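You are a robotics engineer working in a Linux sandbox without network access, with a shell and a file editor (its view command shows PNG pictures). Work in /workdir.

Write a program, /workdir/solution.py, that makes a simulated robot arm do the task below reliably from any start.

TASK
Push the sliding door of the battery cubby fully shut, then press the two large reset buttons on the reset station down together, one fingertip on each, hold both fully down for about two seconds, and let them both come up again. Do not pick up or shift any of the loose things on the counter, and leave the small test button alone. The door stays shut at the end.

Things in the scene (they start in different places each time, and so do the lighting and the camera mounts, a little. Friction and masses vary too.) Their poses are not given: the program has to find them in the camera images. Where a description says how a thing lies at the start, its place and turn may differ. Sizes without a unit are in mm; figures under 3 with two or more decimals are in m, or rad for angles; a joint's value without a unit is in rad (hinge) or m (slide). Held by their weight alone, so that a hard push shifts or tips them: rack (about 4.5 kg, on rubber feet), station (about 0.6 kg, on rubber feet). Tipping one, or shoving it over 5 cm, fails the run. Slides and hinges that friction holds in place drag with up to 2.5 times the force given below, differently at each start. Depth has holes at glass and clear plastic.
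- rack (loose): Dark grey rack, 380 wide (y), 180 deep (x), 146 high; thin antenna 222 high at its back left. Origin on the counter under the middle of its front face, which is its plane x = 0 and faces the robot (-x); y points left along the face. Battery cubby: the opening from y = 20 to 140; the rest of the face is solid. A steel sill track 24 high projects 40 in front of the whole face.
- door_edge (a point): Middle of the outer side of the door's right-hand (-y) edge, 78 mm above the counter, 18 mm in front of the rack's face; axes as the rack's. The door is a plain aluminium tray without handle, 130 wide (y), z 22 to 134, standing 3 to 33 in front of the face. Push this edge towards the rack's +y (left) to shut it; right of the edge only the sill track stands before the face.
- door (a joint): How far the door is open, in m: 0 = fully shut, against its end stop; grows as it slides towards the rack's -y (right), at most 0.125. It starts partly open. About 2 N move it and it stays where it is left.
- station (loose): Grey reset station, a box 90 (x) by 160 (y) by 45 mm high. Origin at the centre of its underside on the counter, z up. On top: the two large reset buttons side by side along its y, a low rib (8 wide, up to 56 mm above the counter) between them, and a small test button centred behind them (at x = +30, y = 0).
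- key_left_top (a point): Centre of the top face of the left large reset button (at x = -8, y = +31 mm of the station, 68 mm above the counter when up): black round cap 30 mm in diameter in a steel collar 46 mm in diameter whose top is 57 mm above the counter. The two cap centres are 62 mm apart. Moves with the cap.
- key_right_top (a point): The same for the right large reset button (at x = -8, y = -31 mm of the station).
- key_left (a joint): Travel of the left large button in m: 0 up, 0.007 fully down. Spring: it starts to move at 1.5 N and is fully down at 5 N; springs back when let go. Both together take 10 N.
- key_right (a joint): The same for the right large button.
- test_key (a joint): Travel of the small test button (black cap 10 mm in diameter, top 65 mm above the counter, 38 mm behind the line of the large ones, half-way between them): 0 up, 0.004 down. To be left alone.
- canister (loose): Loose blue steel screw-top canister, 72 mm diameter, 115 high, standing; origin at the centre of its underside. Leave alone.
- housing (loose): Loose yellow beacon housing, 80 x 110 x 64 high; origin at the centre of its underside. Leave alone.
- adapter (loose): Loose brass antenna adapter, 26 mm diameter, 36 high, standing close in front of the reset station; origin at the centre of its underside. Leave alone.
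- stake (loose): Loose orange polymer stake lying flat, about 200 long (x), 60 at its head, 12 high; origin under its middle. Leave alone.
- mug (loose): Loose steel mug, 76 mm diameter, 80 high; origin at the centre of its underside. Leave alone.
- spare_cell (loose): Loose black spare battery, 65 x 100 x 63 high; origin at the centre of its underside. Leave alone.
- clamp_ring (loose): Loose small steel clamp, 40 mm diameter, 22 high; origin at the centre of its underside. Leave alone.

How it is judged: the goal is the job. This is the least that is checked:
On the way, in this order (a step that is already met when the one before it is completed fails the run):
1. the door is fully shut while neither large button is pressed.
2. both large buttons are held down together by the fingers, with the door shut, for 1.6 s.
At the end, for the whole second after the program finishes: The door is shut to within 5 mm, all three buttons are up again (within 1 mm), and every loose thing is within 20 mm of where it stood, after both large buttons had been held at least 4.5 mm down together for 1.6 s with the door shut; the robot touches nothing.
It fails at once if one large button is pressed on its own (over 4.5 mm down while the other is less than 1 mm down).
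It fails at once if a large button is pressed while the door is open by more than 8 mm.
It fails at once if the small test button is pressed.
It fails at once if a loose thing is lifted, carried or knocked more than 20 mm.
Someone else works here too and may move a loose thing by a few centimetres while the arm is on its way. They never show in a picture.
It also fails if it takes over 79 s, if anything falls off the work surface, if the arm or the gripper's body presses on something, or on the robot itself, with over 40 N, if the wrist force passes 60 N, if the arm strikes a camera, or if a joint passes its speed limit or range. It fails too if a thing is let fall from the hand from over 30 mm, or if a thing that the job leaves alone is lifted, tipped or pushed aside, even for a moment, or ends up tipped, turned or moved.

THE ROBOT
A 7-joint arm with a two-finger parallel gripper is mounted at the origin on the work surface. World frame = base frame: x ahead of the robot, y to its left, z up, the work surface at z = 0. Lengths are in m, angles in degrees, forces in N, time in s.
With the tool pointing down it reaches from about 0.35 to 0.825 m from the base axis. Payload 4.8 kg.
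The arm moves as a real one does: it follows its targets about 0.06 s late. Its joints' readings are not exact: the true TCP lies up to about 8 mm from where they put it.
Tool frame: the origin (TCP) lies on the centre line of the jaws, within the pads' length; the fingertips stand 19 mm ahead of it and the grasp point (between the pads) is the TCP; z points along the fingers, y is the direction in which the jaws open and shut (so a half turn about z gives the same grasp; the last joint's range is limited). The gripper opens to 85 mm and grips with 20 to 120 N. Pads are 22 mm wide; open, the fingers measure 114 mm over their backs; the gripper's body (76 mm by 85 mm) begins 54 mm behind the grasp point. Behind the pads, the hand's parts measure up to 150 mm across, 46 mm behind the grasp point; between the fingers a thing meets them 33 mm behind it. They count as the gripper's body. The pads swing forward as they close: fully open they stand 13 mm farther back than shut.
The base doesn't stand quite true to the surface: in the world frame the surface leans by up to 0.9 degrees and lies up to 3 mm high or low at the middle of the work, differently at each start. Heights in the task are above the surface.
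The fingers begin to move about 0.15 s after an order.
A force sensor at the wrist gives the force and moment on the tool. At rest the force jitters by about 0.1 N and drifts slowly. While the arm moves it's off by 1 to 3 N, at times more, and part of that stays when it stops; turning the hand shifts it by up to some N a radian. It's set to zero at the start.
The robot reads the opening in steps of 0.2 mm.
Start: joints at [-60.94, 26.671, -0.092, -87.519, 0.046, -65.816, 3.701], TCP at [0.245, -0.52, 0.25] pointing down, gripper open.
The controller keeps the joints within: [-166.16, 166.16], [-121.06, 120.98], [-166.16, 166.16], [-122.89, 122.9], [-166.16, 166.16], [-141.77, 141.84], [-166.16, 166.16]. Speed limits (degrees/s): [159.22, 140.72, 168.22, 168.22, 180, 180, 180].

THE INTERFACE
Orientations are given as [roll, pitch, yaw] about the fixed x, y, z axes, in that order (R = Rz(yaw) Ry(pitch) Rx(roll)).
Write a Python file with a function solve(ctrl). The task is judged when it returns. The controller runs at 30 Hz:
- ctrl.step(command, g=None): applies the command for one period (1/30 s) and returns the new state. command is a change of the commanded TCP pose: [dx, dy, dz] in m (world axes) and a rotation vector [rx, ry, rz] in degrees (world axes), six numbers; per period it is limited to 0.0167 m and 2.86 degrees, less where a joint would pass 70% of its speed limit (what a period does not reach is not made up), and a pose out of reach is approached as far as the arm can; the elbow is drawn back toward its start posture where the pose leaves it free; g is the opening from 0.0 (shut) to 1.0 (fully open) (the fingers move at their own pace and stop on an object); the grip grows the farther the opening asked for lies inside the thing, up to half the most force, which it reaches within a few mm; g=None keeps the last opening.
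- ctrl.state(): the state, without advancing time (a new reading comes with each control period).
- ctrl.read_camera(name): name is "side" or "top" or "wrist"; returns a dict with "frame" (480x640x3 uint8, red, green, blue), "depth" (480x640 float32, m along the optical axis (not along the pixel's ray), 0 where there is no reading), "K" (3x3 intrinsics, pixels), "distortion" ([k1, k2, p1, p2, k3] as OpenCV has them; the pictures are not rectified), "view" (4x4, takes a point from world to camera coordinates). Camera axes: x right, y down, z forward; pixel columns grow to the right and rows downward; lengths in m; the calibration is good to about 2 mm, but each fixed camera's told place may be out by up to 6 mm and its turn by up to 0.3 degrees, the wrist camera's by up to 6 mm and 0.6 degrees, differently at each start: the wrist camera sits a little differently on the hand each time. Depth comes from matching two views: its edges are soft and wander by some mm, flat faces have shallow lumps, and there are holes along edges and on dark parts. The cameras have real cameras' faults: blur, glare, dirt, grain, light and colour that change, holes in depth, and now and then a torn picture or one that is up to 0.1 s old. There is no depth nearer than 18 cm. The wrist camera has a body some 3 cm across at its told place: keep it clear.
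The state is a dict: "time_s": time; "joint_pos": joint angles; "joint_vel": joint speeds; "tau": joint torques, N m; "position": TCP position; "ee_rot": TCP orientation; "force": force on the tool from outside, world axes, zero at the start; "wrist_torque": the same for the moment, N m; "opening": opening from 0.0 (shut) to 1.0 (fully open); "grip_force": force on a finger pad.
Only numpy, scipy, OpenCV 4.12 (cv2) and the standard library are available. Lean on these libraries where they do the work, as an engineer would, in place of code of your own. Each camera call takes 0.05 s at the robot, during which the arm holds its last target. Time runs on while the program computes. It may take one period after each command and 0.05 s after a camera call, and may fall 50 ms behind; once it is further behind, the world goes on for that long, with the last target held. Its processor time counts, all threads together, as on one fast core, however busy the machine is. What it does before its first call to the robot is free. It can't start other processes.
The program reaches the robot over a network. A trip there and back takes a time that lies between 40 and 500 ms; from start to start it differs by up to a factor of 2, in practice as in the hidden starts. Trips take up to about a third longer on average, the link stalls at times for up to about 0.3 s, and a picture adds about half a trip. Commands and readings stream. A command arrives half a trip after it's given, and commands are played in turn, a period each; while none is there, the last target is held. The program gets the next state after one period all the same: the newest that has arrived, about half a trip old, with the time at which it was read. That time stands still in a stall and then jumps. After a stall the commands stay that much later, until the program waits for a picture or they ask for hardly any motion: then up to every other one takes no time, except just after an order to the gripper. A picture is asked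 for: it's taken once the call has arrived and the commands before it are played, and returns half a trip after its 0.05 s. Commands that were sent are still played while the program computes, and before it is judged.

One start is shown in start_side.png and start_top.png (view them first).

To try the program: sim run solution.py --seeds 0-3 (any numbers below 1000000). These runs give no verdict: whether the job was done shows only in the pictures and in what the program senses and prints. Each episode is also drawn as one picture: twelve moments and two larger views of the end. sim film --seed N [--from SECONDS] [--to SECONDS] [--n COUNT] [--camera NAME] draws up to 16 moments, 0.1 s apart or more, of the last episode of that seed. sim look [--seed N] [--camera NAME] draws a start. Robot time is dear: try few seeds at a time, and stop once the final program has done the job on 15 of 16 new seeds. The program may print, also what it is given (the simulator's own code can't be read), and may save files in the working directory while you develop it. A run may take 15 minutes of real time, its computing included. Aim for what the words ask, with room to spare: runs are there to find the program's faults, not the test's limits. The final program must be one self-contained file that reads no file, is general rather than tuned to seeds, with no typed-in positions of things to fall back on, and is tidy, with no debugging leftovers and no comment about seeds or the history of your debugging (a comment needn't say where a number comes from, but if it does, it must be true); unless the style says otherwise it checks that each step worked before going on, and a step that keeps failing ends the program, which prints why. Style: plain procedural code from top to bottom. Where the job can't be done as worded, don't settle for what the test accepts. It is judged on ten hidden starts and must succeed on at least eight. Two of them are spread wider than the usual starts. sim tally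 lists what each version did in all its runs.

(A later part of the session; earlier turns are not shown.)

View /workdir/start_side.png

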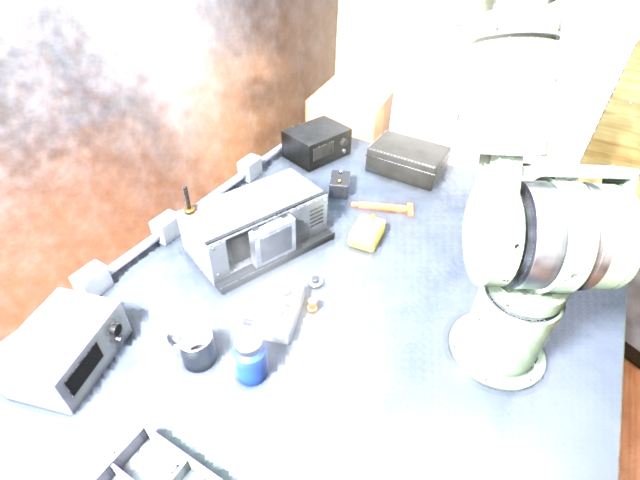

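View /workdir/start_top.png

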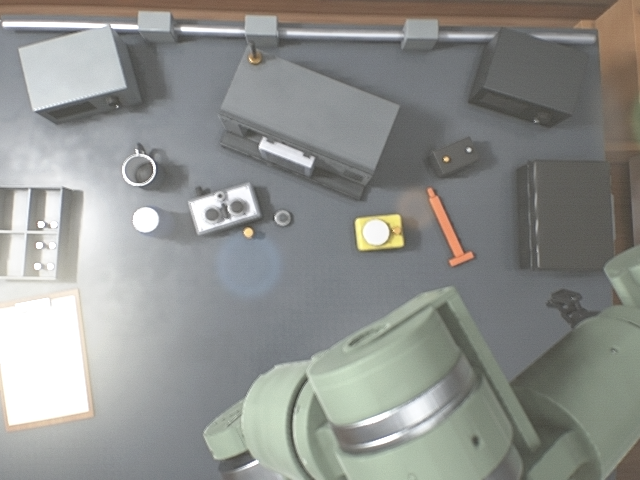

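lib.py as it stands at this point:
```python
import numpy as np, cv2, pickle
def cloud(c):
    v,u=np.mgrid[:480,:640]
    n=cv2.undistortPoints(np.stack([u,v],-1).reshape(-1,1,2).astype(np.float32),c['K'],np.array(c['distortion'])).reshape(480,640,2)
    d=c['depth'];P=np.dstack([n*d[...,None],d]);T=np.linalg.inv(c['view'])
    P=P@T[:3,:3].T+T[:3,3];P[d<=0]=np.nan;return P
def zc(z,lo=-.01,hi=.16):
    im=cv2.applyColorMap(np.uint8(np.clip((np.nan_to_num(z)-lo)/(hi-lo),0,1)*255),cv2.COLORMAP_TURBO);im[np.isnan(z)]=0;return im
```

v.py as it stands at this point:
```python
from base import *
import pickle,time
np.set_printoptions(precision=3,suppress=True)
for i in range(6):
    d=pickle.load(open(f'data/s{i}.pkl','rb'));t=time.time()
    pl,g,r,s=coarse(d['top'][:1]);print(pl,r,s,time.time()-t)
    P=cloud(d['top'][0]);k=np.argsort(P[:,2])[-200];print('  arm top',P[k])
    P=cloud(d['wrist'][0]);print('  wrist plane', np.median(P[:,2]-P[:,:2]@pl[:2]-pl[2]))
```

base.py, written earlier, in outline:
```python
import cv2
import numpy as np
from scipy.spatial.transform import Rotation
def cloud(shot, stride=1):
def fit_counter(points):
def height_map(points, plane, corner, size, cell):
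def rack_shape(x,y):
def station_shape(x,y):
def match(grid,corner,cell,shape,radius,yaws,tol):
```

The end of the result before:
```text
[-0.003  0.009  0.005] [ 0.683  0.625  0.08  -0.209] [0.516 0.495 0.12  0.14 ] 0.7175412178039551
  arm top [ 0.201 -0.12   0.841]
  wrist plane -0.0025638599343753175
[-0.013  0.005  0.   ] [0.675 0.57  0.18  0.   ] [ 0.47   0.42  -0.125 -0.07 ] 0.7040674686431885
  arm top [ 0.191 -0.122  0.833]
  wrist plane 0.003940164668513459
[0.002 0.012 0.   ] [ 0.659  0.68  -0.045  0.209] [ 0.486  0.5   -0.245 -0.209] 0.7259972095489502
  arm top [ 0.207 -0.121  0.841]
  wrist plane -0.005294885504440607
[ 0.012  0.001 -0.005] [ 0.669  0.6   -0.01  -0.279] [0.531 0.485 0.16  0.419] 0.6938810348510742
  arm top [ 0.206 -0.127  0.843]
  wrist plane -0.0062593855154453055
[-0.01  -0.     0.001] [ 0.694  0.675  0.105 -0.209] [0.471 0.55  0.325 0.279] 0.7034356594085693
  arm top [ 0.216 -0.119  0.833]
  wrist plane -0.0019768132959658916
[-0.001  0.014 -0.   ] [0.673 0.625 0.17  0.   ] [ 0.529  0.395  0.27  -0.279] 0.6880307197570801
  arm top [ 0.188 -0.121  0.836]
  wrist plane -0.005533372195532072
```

```bash
cd /workdir; cp base.py probe2.py; cat >> probe2.py <<'E'
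import pickle
def tool(yaw,tilt=0): return Rotation.from_euler('xyz',[np.pi,-np.radians(tilt),yaw])
def move(ctrl,cmd,p,R,speed=0.25,g=None):
    d=np.array(p)-cmd['p'];w=(R*cmd['R'].inv()).as_rotvec(degrees=True)
    n=int(np.ceil(max(np.linalg.norm(d)/speed,np.linalg.norm(w)/40,0.4)*30))
    s=np.diff(0.5-0.5*np.cos(np.linspace(0,np.pi,n+1)))
    for k in s: ctrl.step(np.r_[d,w]*k,g)
    cmd['p']=np.array(p);cmd['R']=R
    for i in range(25): s=ctrl.step(np.zeros(6),g)
    print(round(s['time_s'],2),np.round((s['position']-p)*1000,1),np.round((Rotation.from_euler('xyz',s['ee_rot'],degrees=True)*R.inv()).as_rotvec(degrees=True),2),np.round(s['force'],1),np.round(s['joint_pos']),round(s['opening'],3))
def solve(ctrl):
    s=ctrl.state();cmd={'p':s['position'].copy(),'R':Rotation.from_euler('xyz',s['ee_rot'],degrees=True)}
    top=ctrl.read_camera('top');pl,g,r,st=coarse([top]);D={'top':top,'r':r,'st':st,'pl':pl,'w':[]}
    def at(f,x,y,z): c,s=np.cos(f[3]),np.sin(f[3]);return np.array([f[1]+c*x-s*y,f[2]+s*x+c*y,z])
    def shot(): D['w'].append((ctrl.read_camera('wrist'),ctrl.state()))
    move(ctrl,cmd,at(r,-.1,0,.32),tool(r[3],25),g=0);shot()
    move(ctrl,cmd,at(r,-.04,-.12,.21),tool(r[3],20),g=0);shot()
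    move(ctrl,cmd,at(st,-.02,0,.21),tool(st[3]),g=.65);shot()
    move(ctrl,cmd,at(st,-.035,0,.15),tool(st[3]),g=.65);shot()
    move(ctrl,cmd,at(st,-.008,0,.135),tool(st[3]),g=.65);shot()
    move(ctrl,cmd,at(st,-.008,0,.11),tool(st[3]),g=.65);shot()
    k=int(top['frame'].sum())%100000;print('id',k)
    pickle.dump(D,open('/workdir/data/w_%d.pkl'%k,'wb'))
E
sim run probe2.py --seeds 0-3
cat > v.py <<'E'
from lib import *
import glob
for n,f in enumerate(sorted(glob.glob('data/w_*'))):
    D=pickle.load(open(f,'rb'));print(n,f)
    a=[c['frame'][...,::-1] for c,s in D['w']];b=[zc(cloud(c)[...,2]) for c,s in D['w']]
    cv2.imwrite(f'o{n}.png',np.vstack([np.hstack(a[:3]),np.hstack(b[:3]),np.hstack(a[3:]),np.hstack(b[3:])]))
E
python3 v.py
```

View /workdir/o0.png

View /workdir/o1.png

```text
seed 0: ran (14.36 s, 0.69 s of it while the program computed)
  peaks (forces smoothed over 0.04 s; joint_speed as a share of its limit): {'wrist_N': 1.98, 'joint_speed': 0.32}
  printed:
    4.48 [ 0.2 -0.7  0.5] [-0.09 -0.07 -0.  ] [-3.8 -1.1 -2. ] [  16.    3.    8. -116.  -22.  -42.   50.] 0.0
    6.3 [ 1.2 -0.1  3.5] [ 0.02 -0.43  0.02] [-4.2 -1.4 -1.5] [   6.   17.   -2. -114.  -10.  -30.   23.] 0.0
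    8.16 [ 0.1 -0.4  0.7] [ 0.01 -0.09 -0.  ] [-5.4 -2.5 -0.1] [  15.   19.    4. -106.   -2.  -55.   12.] 0.651
    9.66 [-0.2 -0.5  2.1] [ 0.04 -0.19 -0.01] [-5.3 -3.  -0. ] [  19.   23.   -0. -110.    0.  -46.   10.] 0.651
    11.21 [1.8 0.1 3.2] [ 0.15 -0.43 -0.02] [-5.6 -2.3 -0.5] [  19.   27.   -2. -106.    1.  -46.    9.] 0.651
    12.72 [-1.6 -0.9  0.4] [-0.02  0.02 -0.01] [-5.3 -2.4 -0.2] [  20.   30.   -3. -107.    2.  -43.    8.] 0.651
    id 80718
seed 1: ran (14.34 s, 0.7 s of it while the program computed)
  peaks (forces smoothed over 0.04 s; joint_speed as a share of its limit): {'wrist_N': 1.93, 'joint_speed': 0.74}
  printed:
    4.66 [-1.3 -6.2  0. ] [ 0.02  0.08 -0.51] [-0.1  3.4  0.9] [  38.    2.   -4. -118.  -21.  -42.   47.] 0.0
    6.43 [-0.8 -5.4  2. ] [ 0.14 -0.15 -0.48] [0.4 3.9 1.1] [  21.   16.   -9. -116.   -4.  -29.   16.] 0.0
    8.4 [-0.  -5.2  0.9] [-0.12 -0.04 -0.34] [1.4 3.2 0.2] [  -2.   16.  -12. -111.    4.  -53.  -12.] 0.651
    9.84 [-1.4 -6.1  1.2] [-0.12 -0.03 -0.52] [1.2 3.2 0.2] [  -3.   20.  -12. -117.    6.  -43.  -14.] 0.651
    11.32 [ 0.3 -5.6  1.8] [-0.1  -0.19 -0.44] [1.4 3.5 0. ] [  -4.   24.  -11. -114.    6.  -43.  -14.] 0.651
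    12.77 [-2.5 -5.9  0.3] [-0.1   0.12 -0.55] [1.2 3.3 0.3] [  -4.   26.  -10. -116.    7.  -39.  -14.] 0.651
    id 87346
seed 2: ran (13.77 s, 0.68 s of it while the program computed)
  peaks (forces smoothed over 0.04 s; joint_speed as a share of its limit): {'wrist_N': 2.07, 'joint_speed': 0.38}
  printed:
    3.99 [ 1.2 -0.7  0.7] [-0.01 -0.24 -0.04] [-0.5  1.4  0.5] [ -16.    8.    9. -105.   10.  -43.  -25.] 0.0
    5.78 [ 0.2 -1.3  2.1] [-0.2  -0.15  0.11] [-0.5  1.3  0.6] [-21.  29.   7. -91.   8. -43. -33.] 0.0
    7.67 [ 0.1 -0.4  1. ] [-0.01 -0.09 -0.02] [-0.   0.9  0.1] [-19.  26.  -5. -95.   3. -59. -13.] 0.651
    9.18 [-0.4 -0.5  0.7] [-0.03 -0.04  0.01] [ 0.   1.  -0.1] [ -19.   29.   -5. -101.    3.  -50.  -14.] 0.651
    10.68 [ 1.4 -1.   2.2] [-0.1  -0.29 -0.02] [ 0.3  1.3 -0.2] [-20.  32.  -3. -98.   2. -50. -12.] 0.651
    12.14 [-0.4 -0.1  0.7] [ 0.01 -0.05 -0.  ] [ 0.1  1.  -0.2] [-20.  34.  -3. -99.   2. -47. -12.] 0.651
    id 72118
seed 3: ran (14.7 s, 0.7 s of it while the program computed)
  peaks (forces smoothed over 0.04 s; joint_speed as a share of its limit): {'wrist_N': 2.1, 'joint_speed': 0.36}
  printed:
    4.16 [ 0.2 -0.3  0.8] [-0.   -0.11  0.  ] [-0.8  0.2 -0.5] [   9.   -1.    6. -120.  -19.  -41.   43.] 0.0
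    6.01 [ 1.1 -0.3  3.7] [-0.06 -0.42  0.03] [-1.1  0.2 -0.7] [  -3.   15.   -4. -116.   -4.  -29.   13.] 0.0
    8.28 [ 0.2 -0.3  0.9] [ 0.05 -0.1   0.01] [-1.5 -0.  -0.3] [  18.   18.    6. -106.   -2.  -55.    0.] 0.651
    9.88 [-0.  -0.5  2.3] [ 0.08 -0.21  0.  ] [-1.5 -0.3 -0.4] [  22.   23.    1. -111.   -0.  -46.   -1.] 0.651
    11.43 [1.4 0.4 2.9] [ 0.17 -0.37  0.  ] [-1.6 -0.1 -0.6] [  23.   27.   -1. -106.    1.  -46.   -2.] 0.651
    12.99 [-0.4 -0.6  0.9] [ 0.03 -0.06 -0.  ] [-1.5  0.  -0.5] [  24.   30.   -2. -107.    2.  -43.   -3.] 0.651
    id 12701
seed 0 drawn, picture: /workdir/pics/film_10_0.png
seed 1 drawn, picture: /workdir/pics/film_10_1.png
seed 2 drawn, picture: /workdir/pics/film_10_2.png
seed 3 drawn, picture: /workdir/pics/film_10_3.png
4 run
0 data/w_12701.pkl
1 data/w_72118.pkl
2 data/w_80718.pkl
3 data/w_87346.pkl
```

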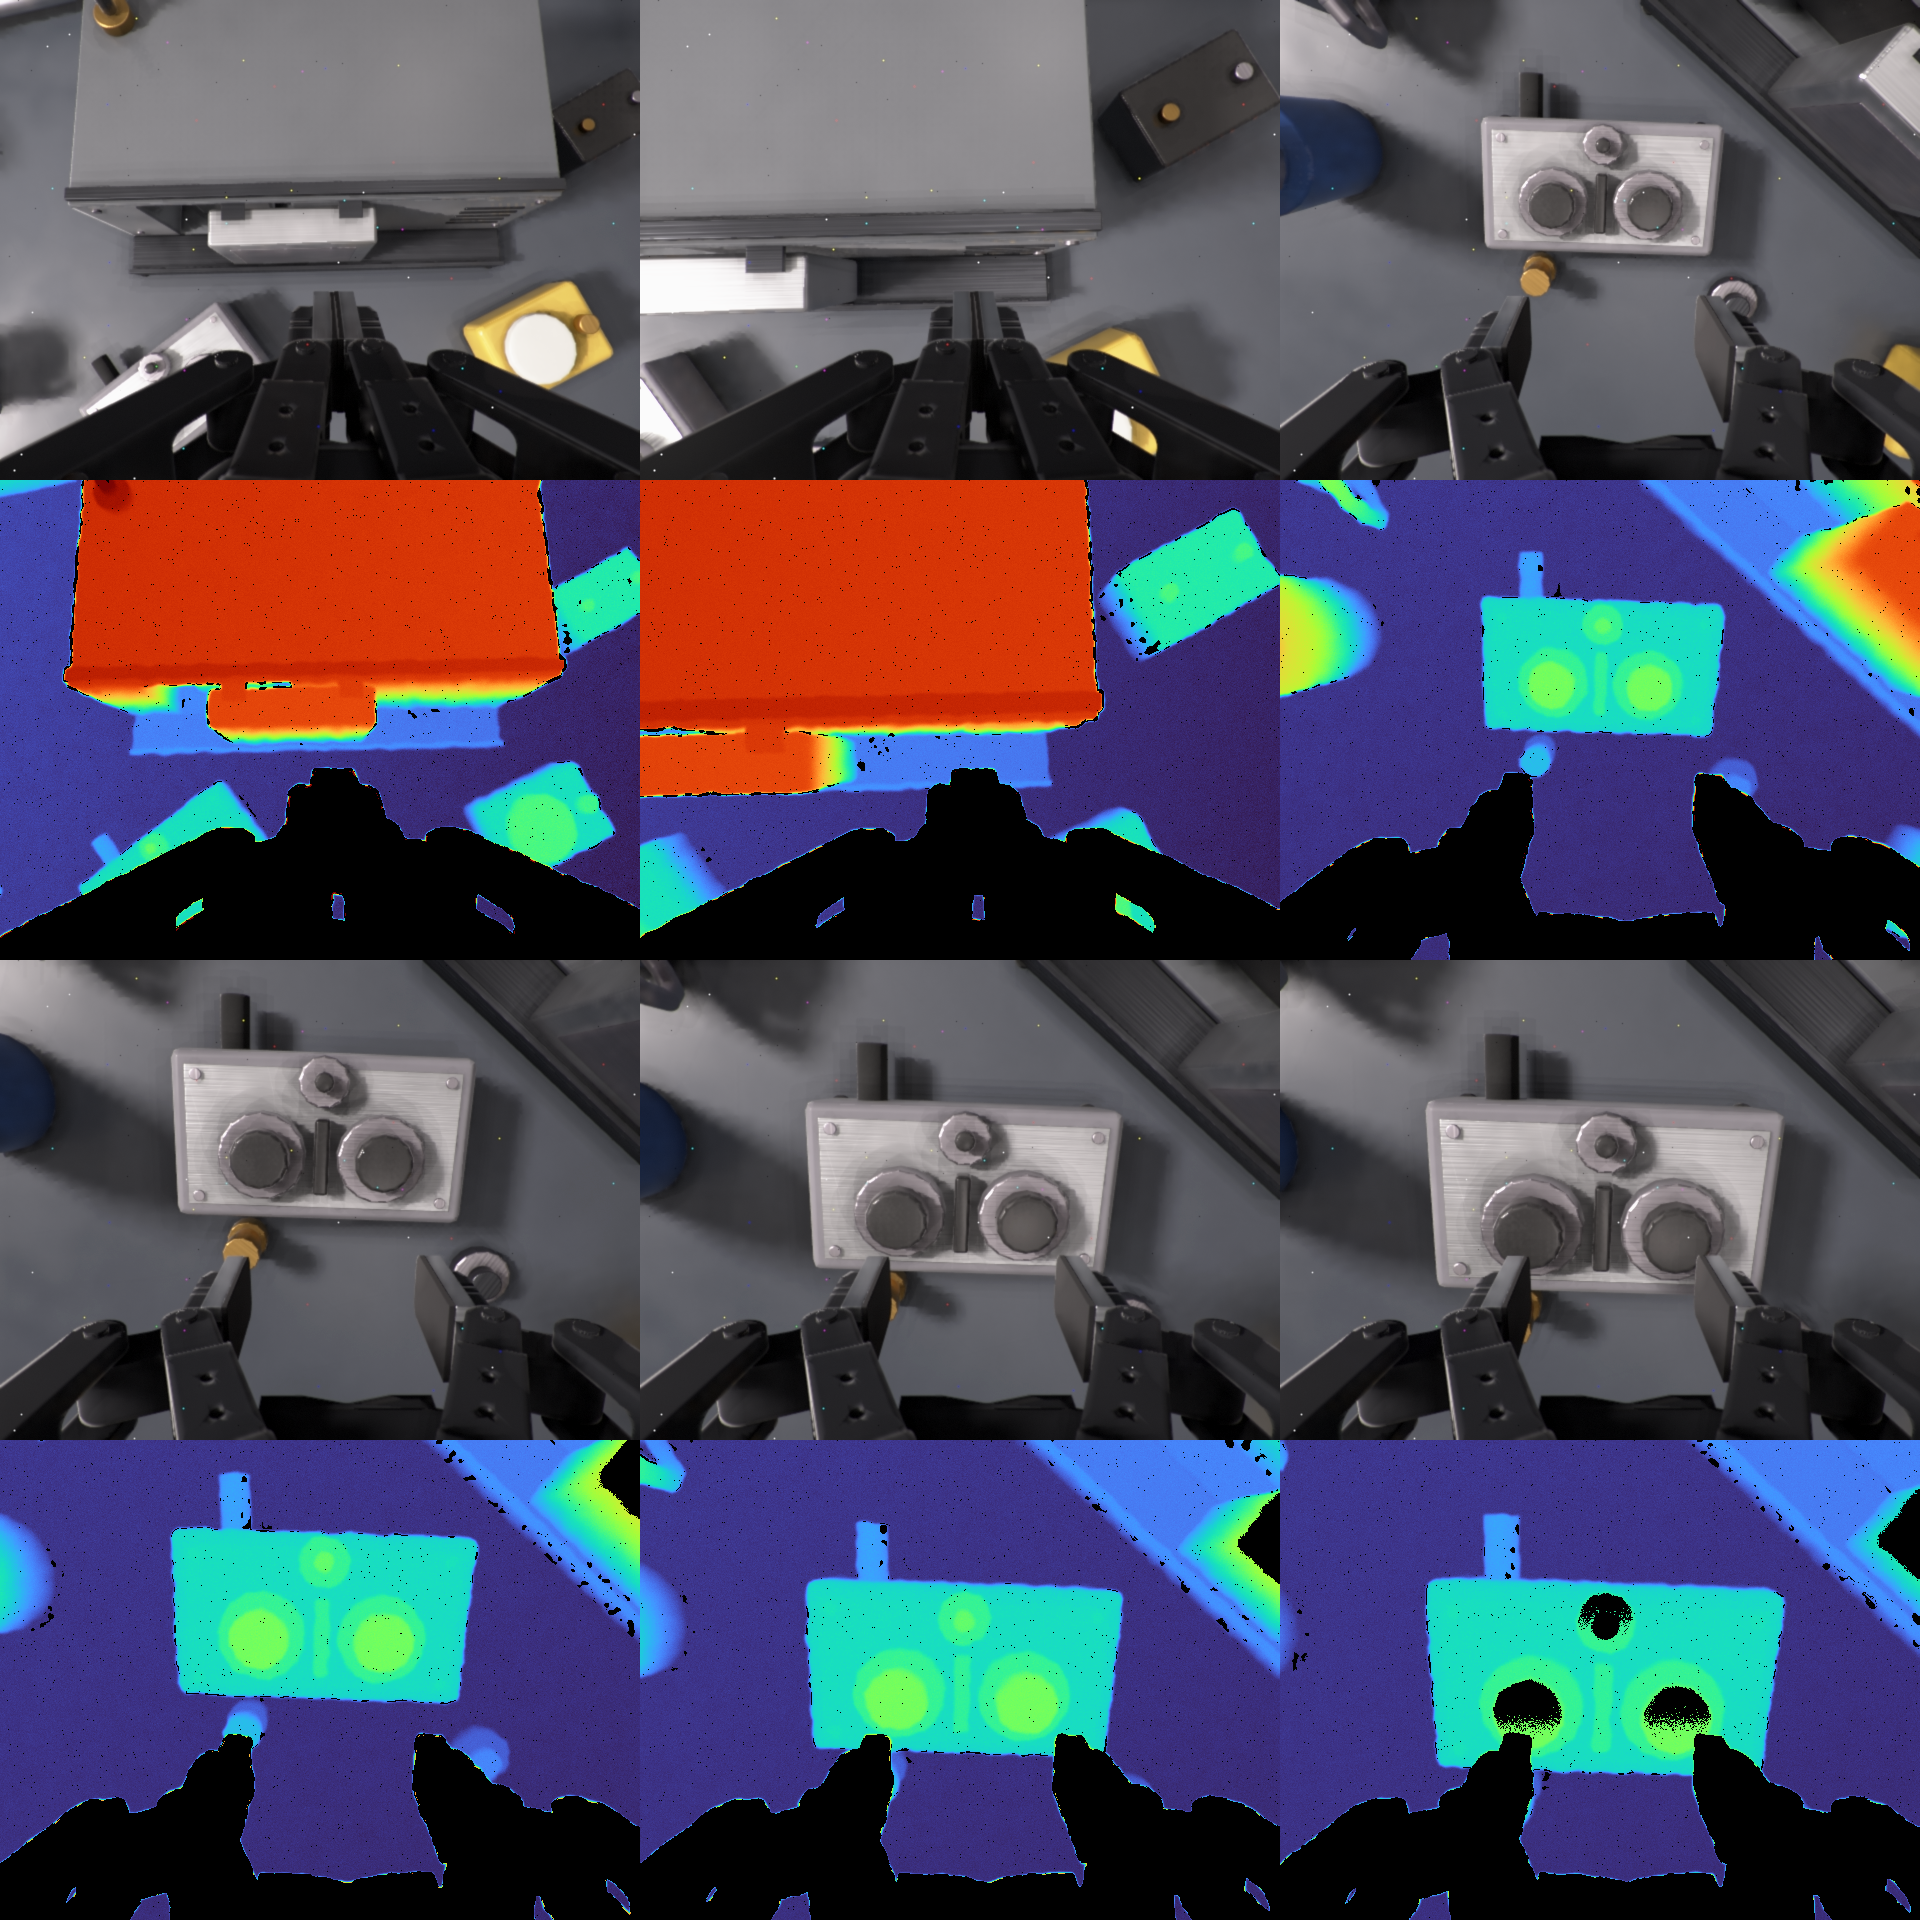

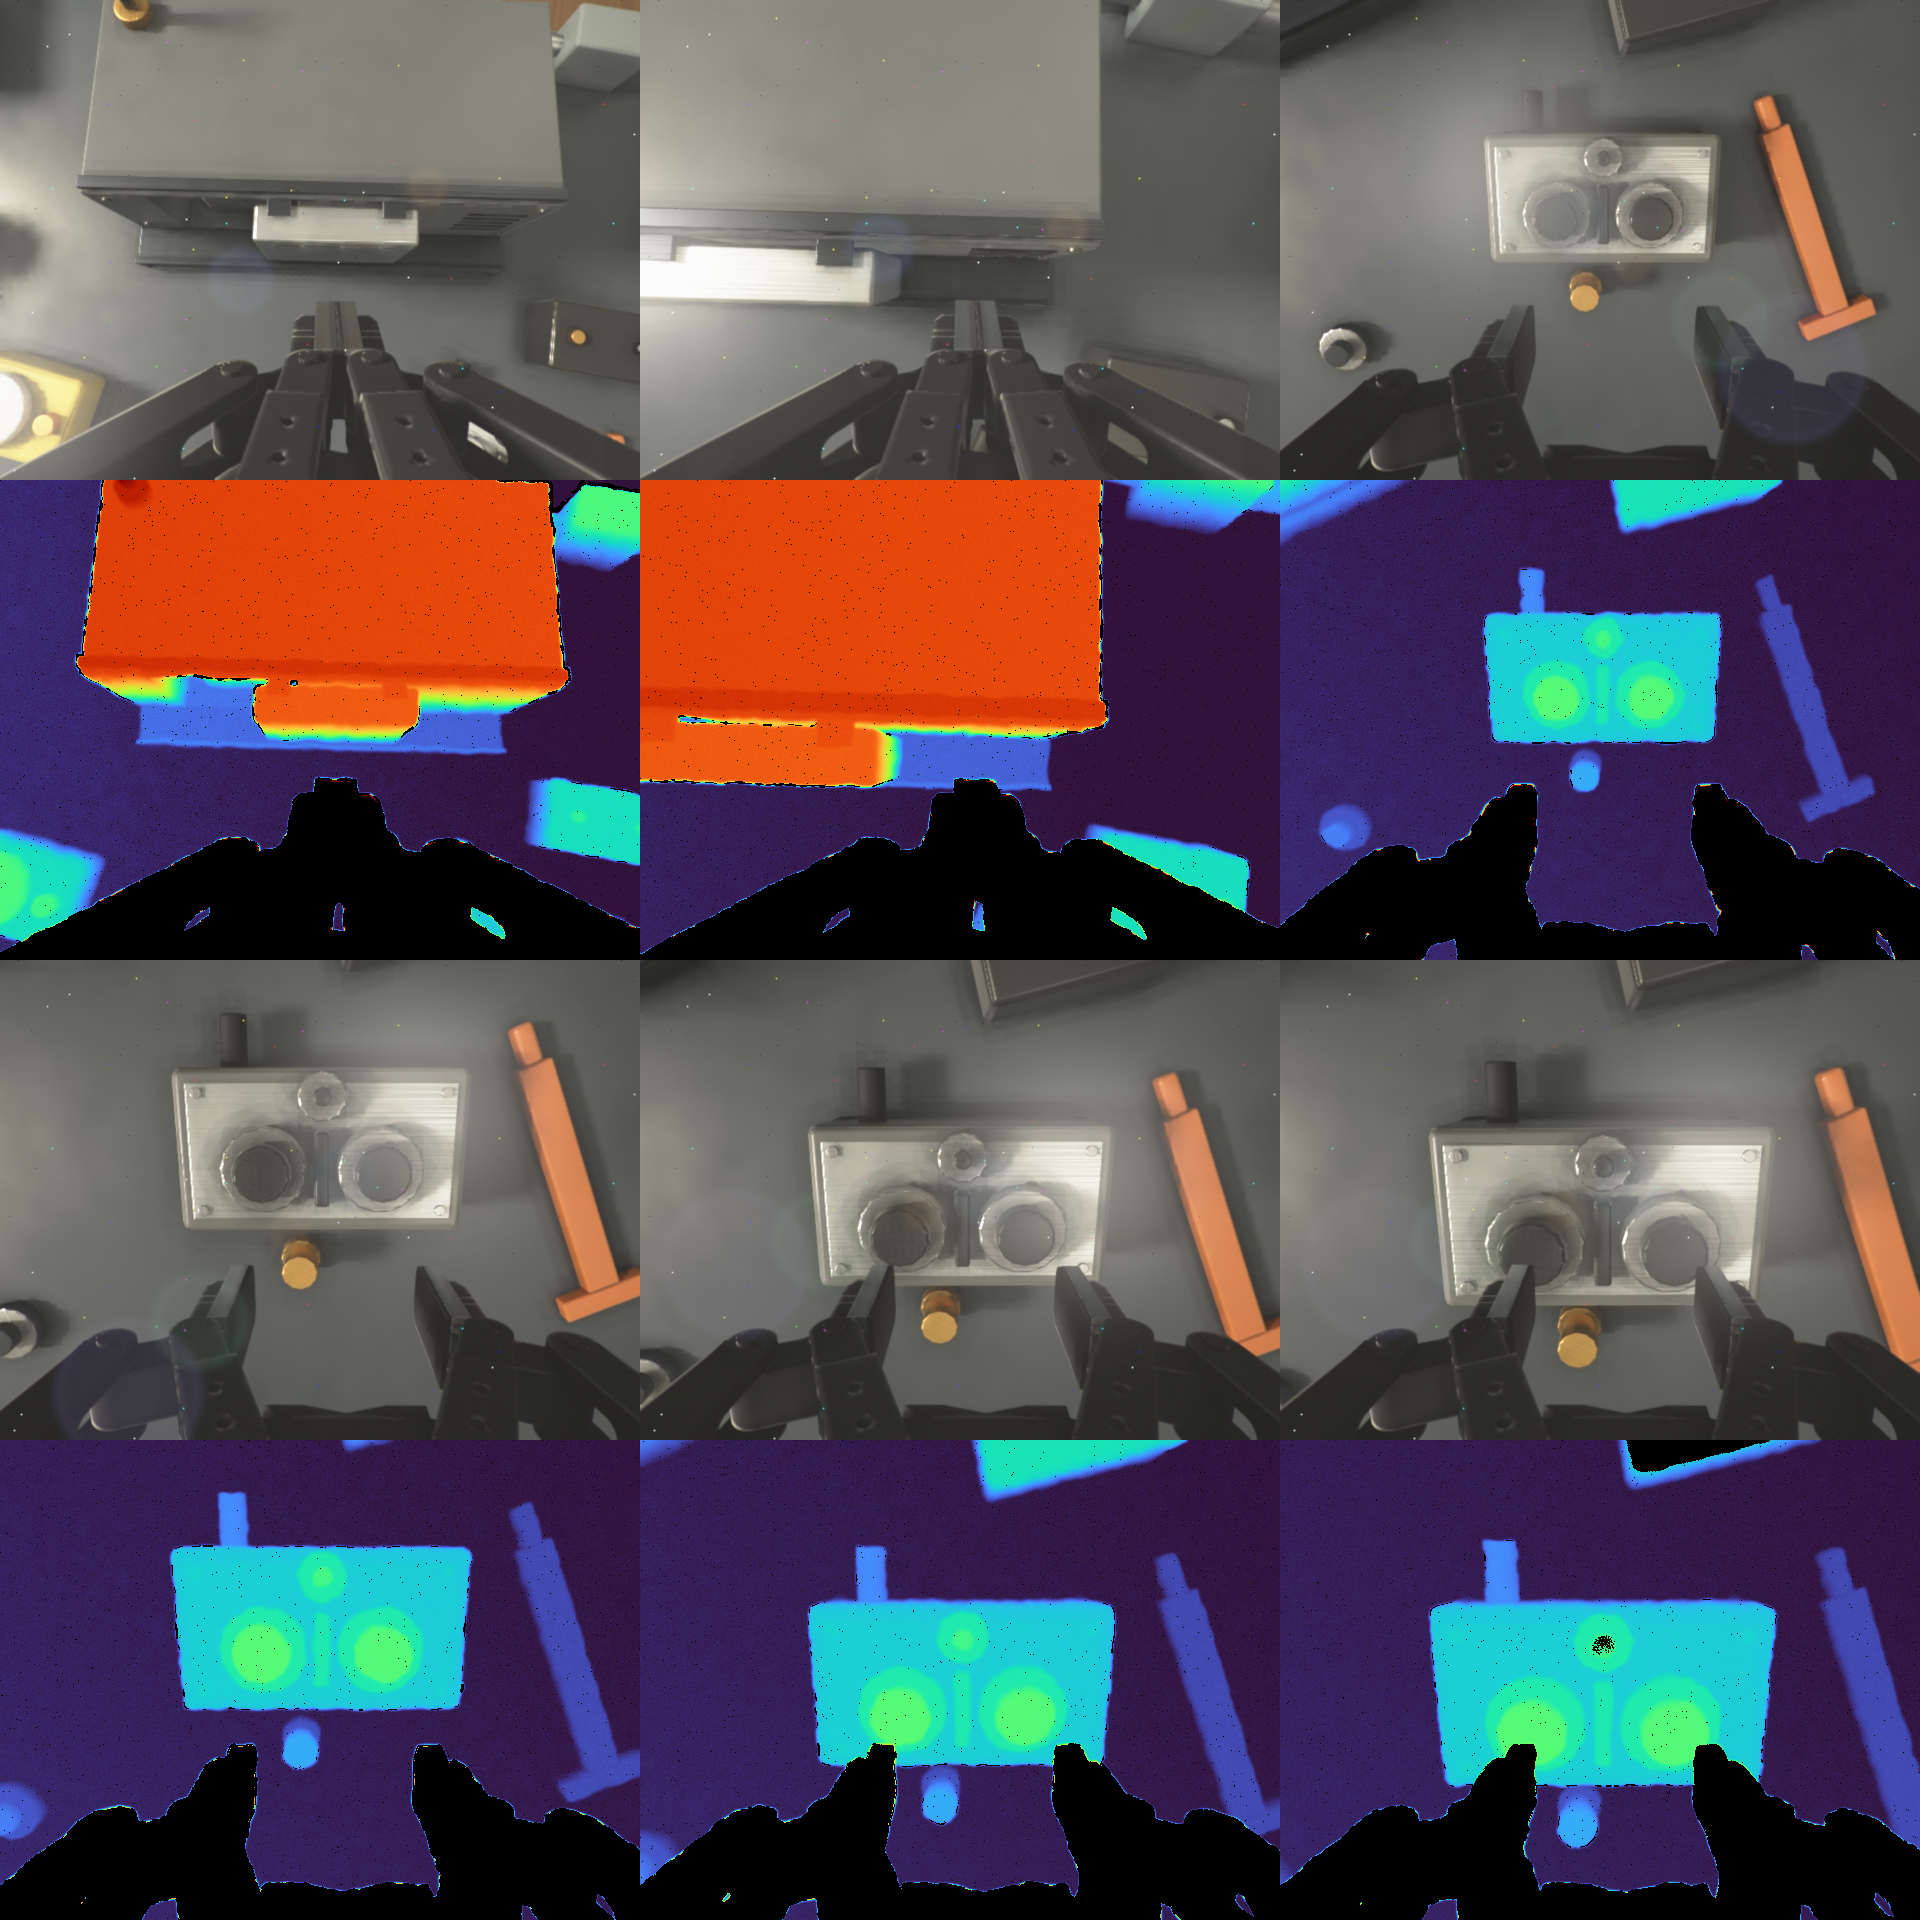

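```bash
cd /workdir; cat > v.py <<'E'
from base import *
import pickle,glob
np.set_printoptions(precision=1,suppress=True,linewidth=200)
for f in sorted(glob.glob('data/w_*')):
    D=pickle.load(open(f,'rb'));r=D['r'];c=D['w'][0][0]
    P=cloud(c);pl=D['pl'];P[:,2]-=P[:,:2]@pl[:2]+pl[2];P[:,:2]-=r[1:3];P=Rotation.from_euler('z',-r[3]).apply(P)*1000
    print(f,pl*1000,fit_counter(cloud(c))*1000,fit_counter(cloud(D['w'][2][0]))*1000)
    for y in (-140,0):
        Q=P[abs(P[:,1]-y)<10];print(y,[(x,int(np.percentile(Q[abs(Q[:,0]-x)<1,2],90))) for x in range(-48,30,3) if (abs(Q[:,0]-x)<1).any()])
ims=[]
for i in range(6):
    d=pickle.load(open(f'data/s{i}.pkl','rb'));c=d['wrist'][0];s=d['s']
    R=Rotation.from_euler('xyz',s['ee_rot'],degrees=True)
    W=R.apply([[.011,-.0425,.006],[.011,.0425,.006]])+s['position'];C=W@c['view'][:3,:3].T+c['view'][:3,3]
    uv=cv2.projectPoints(C,np.zeros(3),np.zeros(3),c['K'],np.array(c['distortion']))[0][:,0];print(uv,C*1000)
    row=[]
    for u,v in np.round(uv).astype(int):
        for im in (c['frame'][...,::-1],np.dstack([np.uint8(c['depth']>0)*200]*3)):
            t=cv2.resize(im[v-30:v+30,u-30:u+30],None,fx=4,fy=4,interpolation=0);cv2.circle(t,(122,122),3,(0,0,255),-1);row.append(t)
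    ims.append(np.vstack(row))
cv2.imwrite('o0.png',np.hstack(ims))
E
python3 v.py; for s in $(seq 10 33); do sim look --seed $s --camera top; done | tail -3
```

View /workdir/o0.png

```text
data/w_12701.pkl [12.5  0.9 -5.5] [ 6.8  9.1 -6.3] [ 3.9  5.9 -5.4]
-140 [(-48, -3), (-45, -3), (-42, 11), (-39, 19), (-36, 16), (-33, 14), (-30, 14), (-27, 14), (-24, 14), (-21, 14), (-18, 14), (-15, 13), (-12, 14), (-9, 13), (-6, 14), (-3, 123), (0, 136), (3, 141), (6, 141), (9, 141), (12, 139), (15, 135), (18, 135), (21, 135), (24, 135), (27, 135)]
0 [(-48, -2), (-45, 19), (-42, 20), (-39, 116), (-36, 131), (-33, 131), (-30, 131), (-27, 131), (-24, 130), (-21, 130), (-18, 130), (-15, 130), (-12, 130), (-9, 128), (-6, 134), (-3, 140), (0, 142), (3, 142), (6, 142), (9, 139), (12, 136), (15, 136), (18, 136), (21, 136), (24, 136), (27, 136)]
data/w_72118.pkl [ 2.4 12.5  0.2] [-3.6  9.  -4.8] [-4.7  8.1 -3.4]
-140 [(-48, 5), (-45, 15), (-42, 12), (-39, 10), (-36, 10), (-33, 10), (-30, 10), (-27, 10), (-24, 10), (-21, 10), (-18, 10), (-15, 10), (-12, 10), (-9, 62), (-6, 127), (-3, 137), (0, 138), (3, 138), (6, 137), (9, 134), (12, 132), (15, 132), (18, 132), (21, 132), (24, 132), (27, 131)]
0 [(-48, -7), (-45, -7), (-42, 13), (-39, 15), (-36, 115), (-33, 126), (-30, 126), (-27, 126), (-24, 126), (-21, 126), (-18, 126), (-15, 126), (-12, 126), (-9, 126), (-6, 122), (-3, 129), (0, 136), (3, 137), (6, 138), (9, 137), (12, 133), (15, 132), (18, 132), (21, 131), (24, 131), (27, 131)]
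data/w_80718.pkl [-3.5  8.7  4.9] [-7.8 14.5  3.4] [-9.7 15.3  5.3]
-140 [(-48, 5), (-45, 20), (-42, 18), (-39, 15), (-36, 14), (-33, 15), (-30, 15), (-27, 15), (-24, 15), (-21, 15), (-18, 14), (-15, 14), (-12, 14), (-9, 55), (-6, 133), (-3, 141), (0, 142), (3, 142), (6, 141), (9, 136), (12, 136), (15, 136), (18, 136), (21, 135), (24, 136), (27, 136)]
0 [(-48, 3), (-45, 20), (-42, 19), (-39, 126), (-36, 131), (-33, 131), (-30, 131), (-27, 131), (-24, 131), (-21, 131), (-18, 131), (-15, 131), (-12, 131), (-9, 129), (-6, 134), (-3, 140), (0, 142), (3, 142), (6, 142), (9, 139), (12, 137), (15, 137), (18, 137), (21, 137), (24, 137), (27, 136)]
data/w_87346.pkl [-13.2   4.9   0.1] [-20.7  -2.9   4.1] [-21.7   1.9   6.1]
-140 [(-48, 0), (-45, 0), (-42, 19), (-39, 23), (-36, 21), (-33, 19), (-30, 19), (-27, 18), (-24, 18), (-21, 18), (-18, 18), (-15, 18), (-12, 19), (-9, 19), (-6, 19), (-3, 93), (0, 129), (3, 142), (6, 146), (9, 146), (12, 146), (15, 143), (18, 141), (21, 140), (24, 140), (27, 141)]
0 [(-48, 0), (-45, 17), (-42, 22), (-39, 70), (-36, 125), (-33, 133), (-30, 134), (-27, 134), (-24, 134), (-21, 134), (-18, 134), (-15, 133), (-12, 133), (-9, 133), (-6, 130), (-3, 136), (0, 142), (3, 146), (6, 146), (9, 145), (12, 142), (15, 140), (18, 140), (21, 140), (24, 140), (27, 139)]
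[[200.  298. ]
 [466.1 297.8]] [[-38.2  18.6 139.6]
 [ 46.8  18.6 139.5]]
[[200.  298. ]
 [466.1 297.8]] [[-38.2  18.6 139.6]
 [ 46.8  18.6 139.5]]
[[200.  298. ]
 [466.1 297.8]] [[-38.2  18.6 139.6]
 [ 46.8  18.6 139.5]]
[[200.  298. ]
 [466.1 297.8]] [[-38.2  18.6 139.6]
 [ 46.8  18.6 139.5]]
[[200.  298. ]
 [466.1 297.8]] [[-38.2  18.6 139.6]
 [ 46.8  18.6 139.5]]
[[200.  298. ]
 [466.1 297.8]] [[-38.2  18.6 139.6]
 [ 46.8  18.6 139.5]]
picture: /workdir/pics/look_22.png
picture: /workdir/pics/look_23.png
picture: /workdir/pics/look_24.png
```

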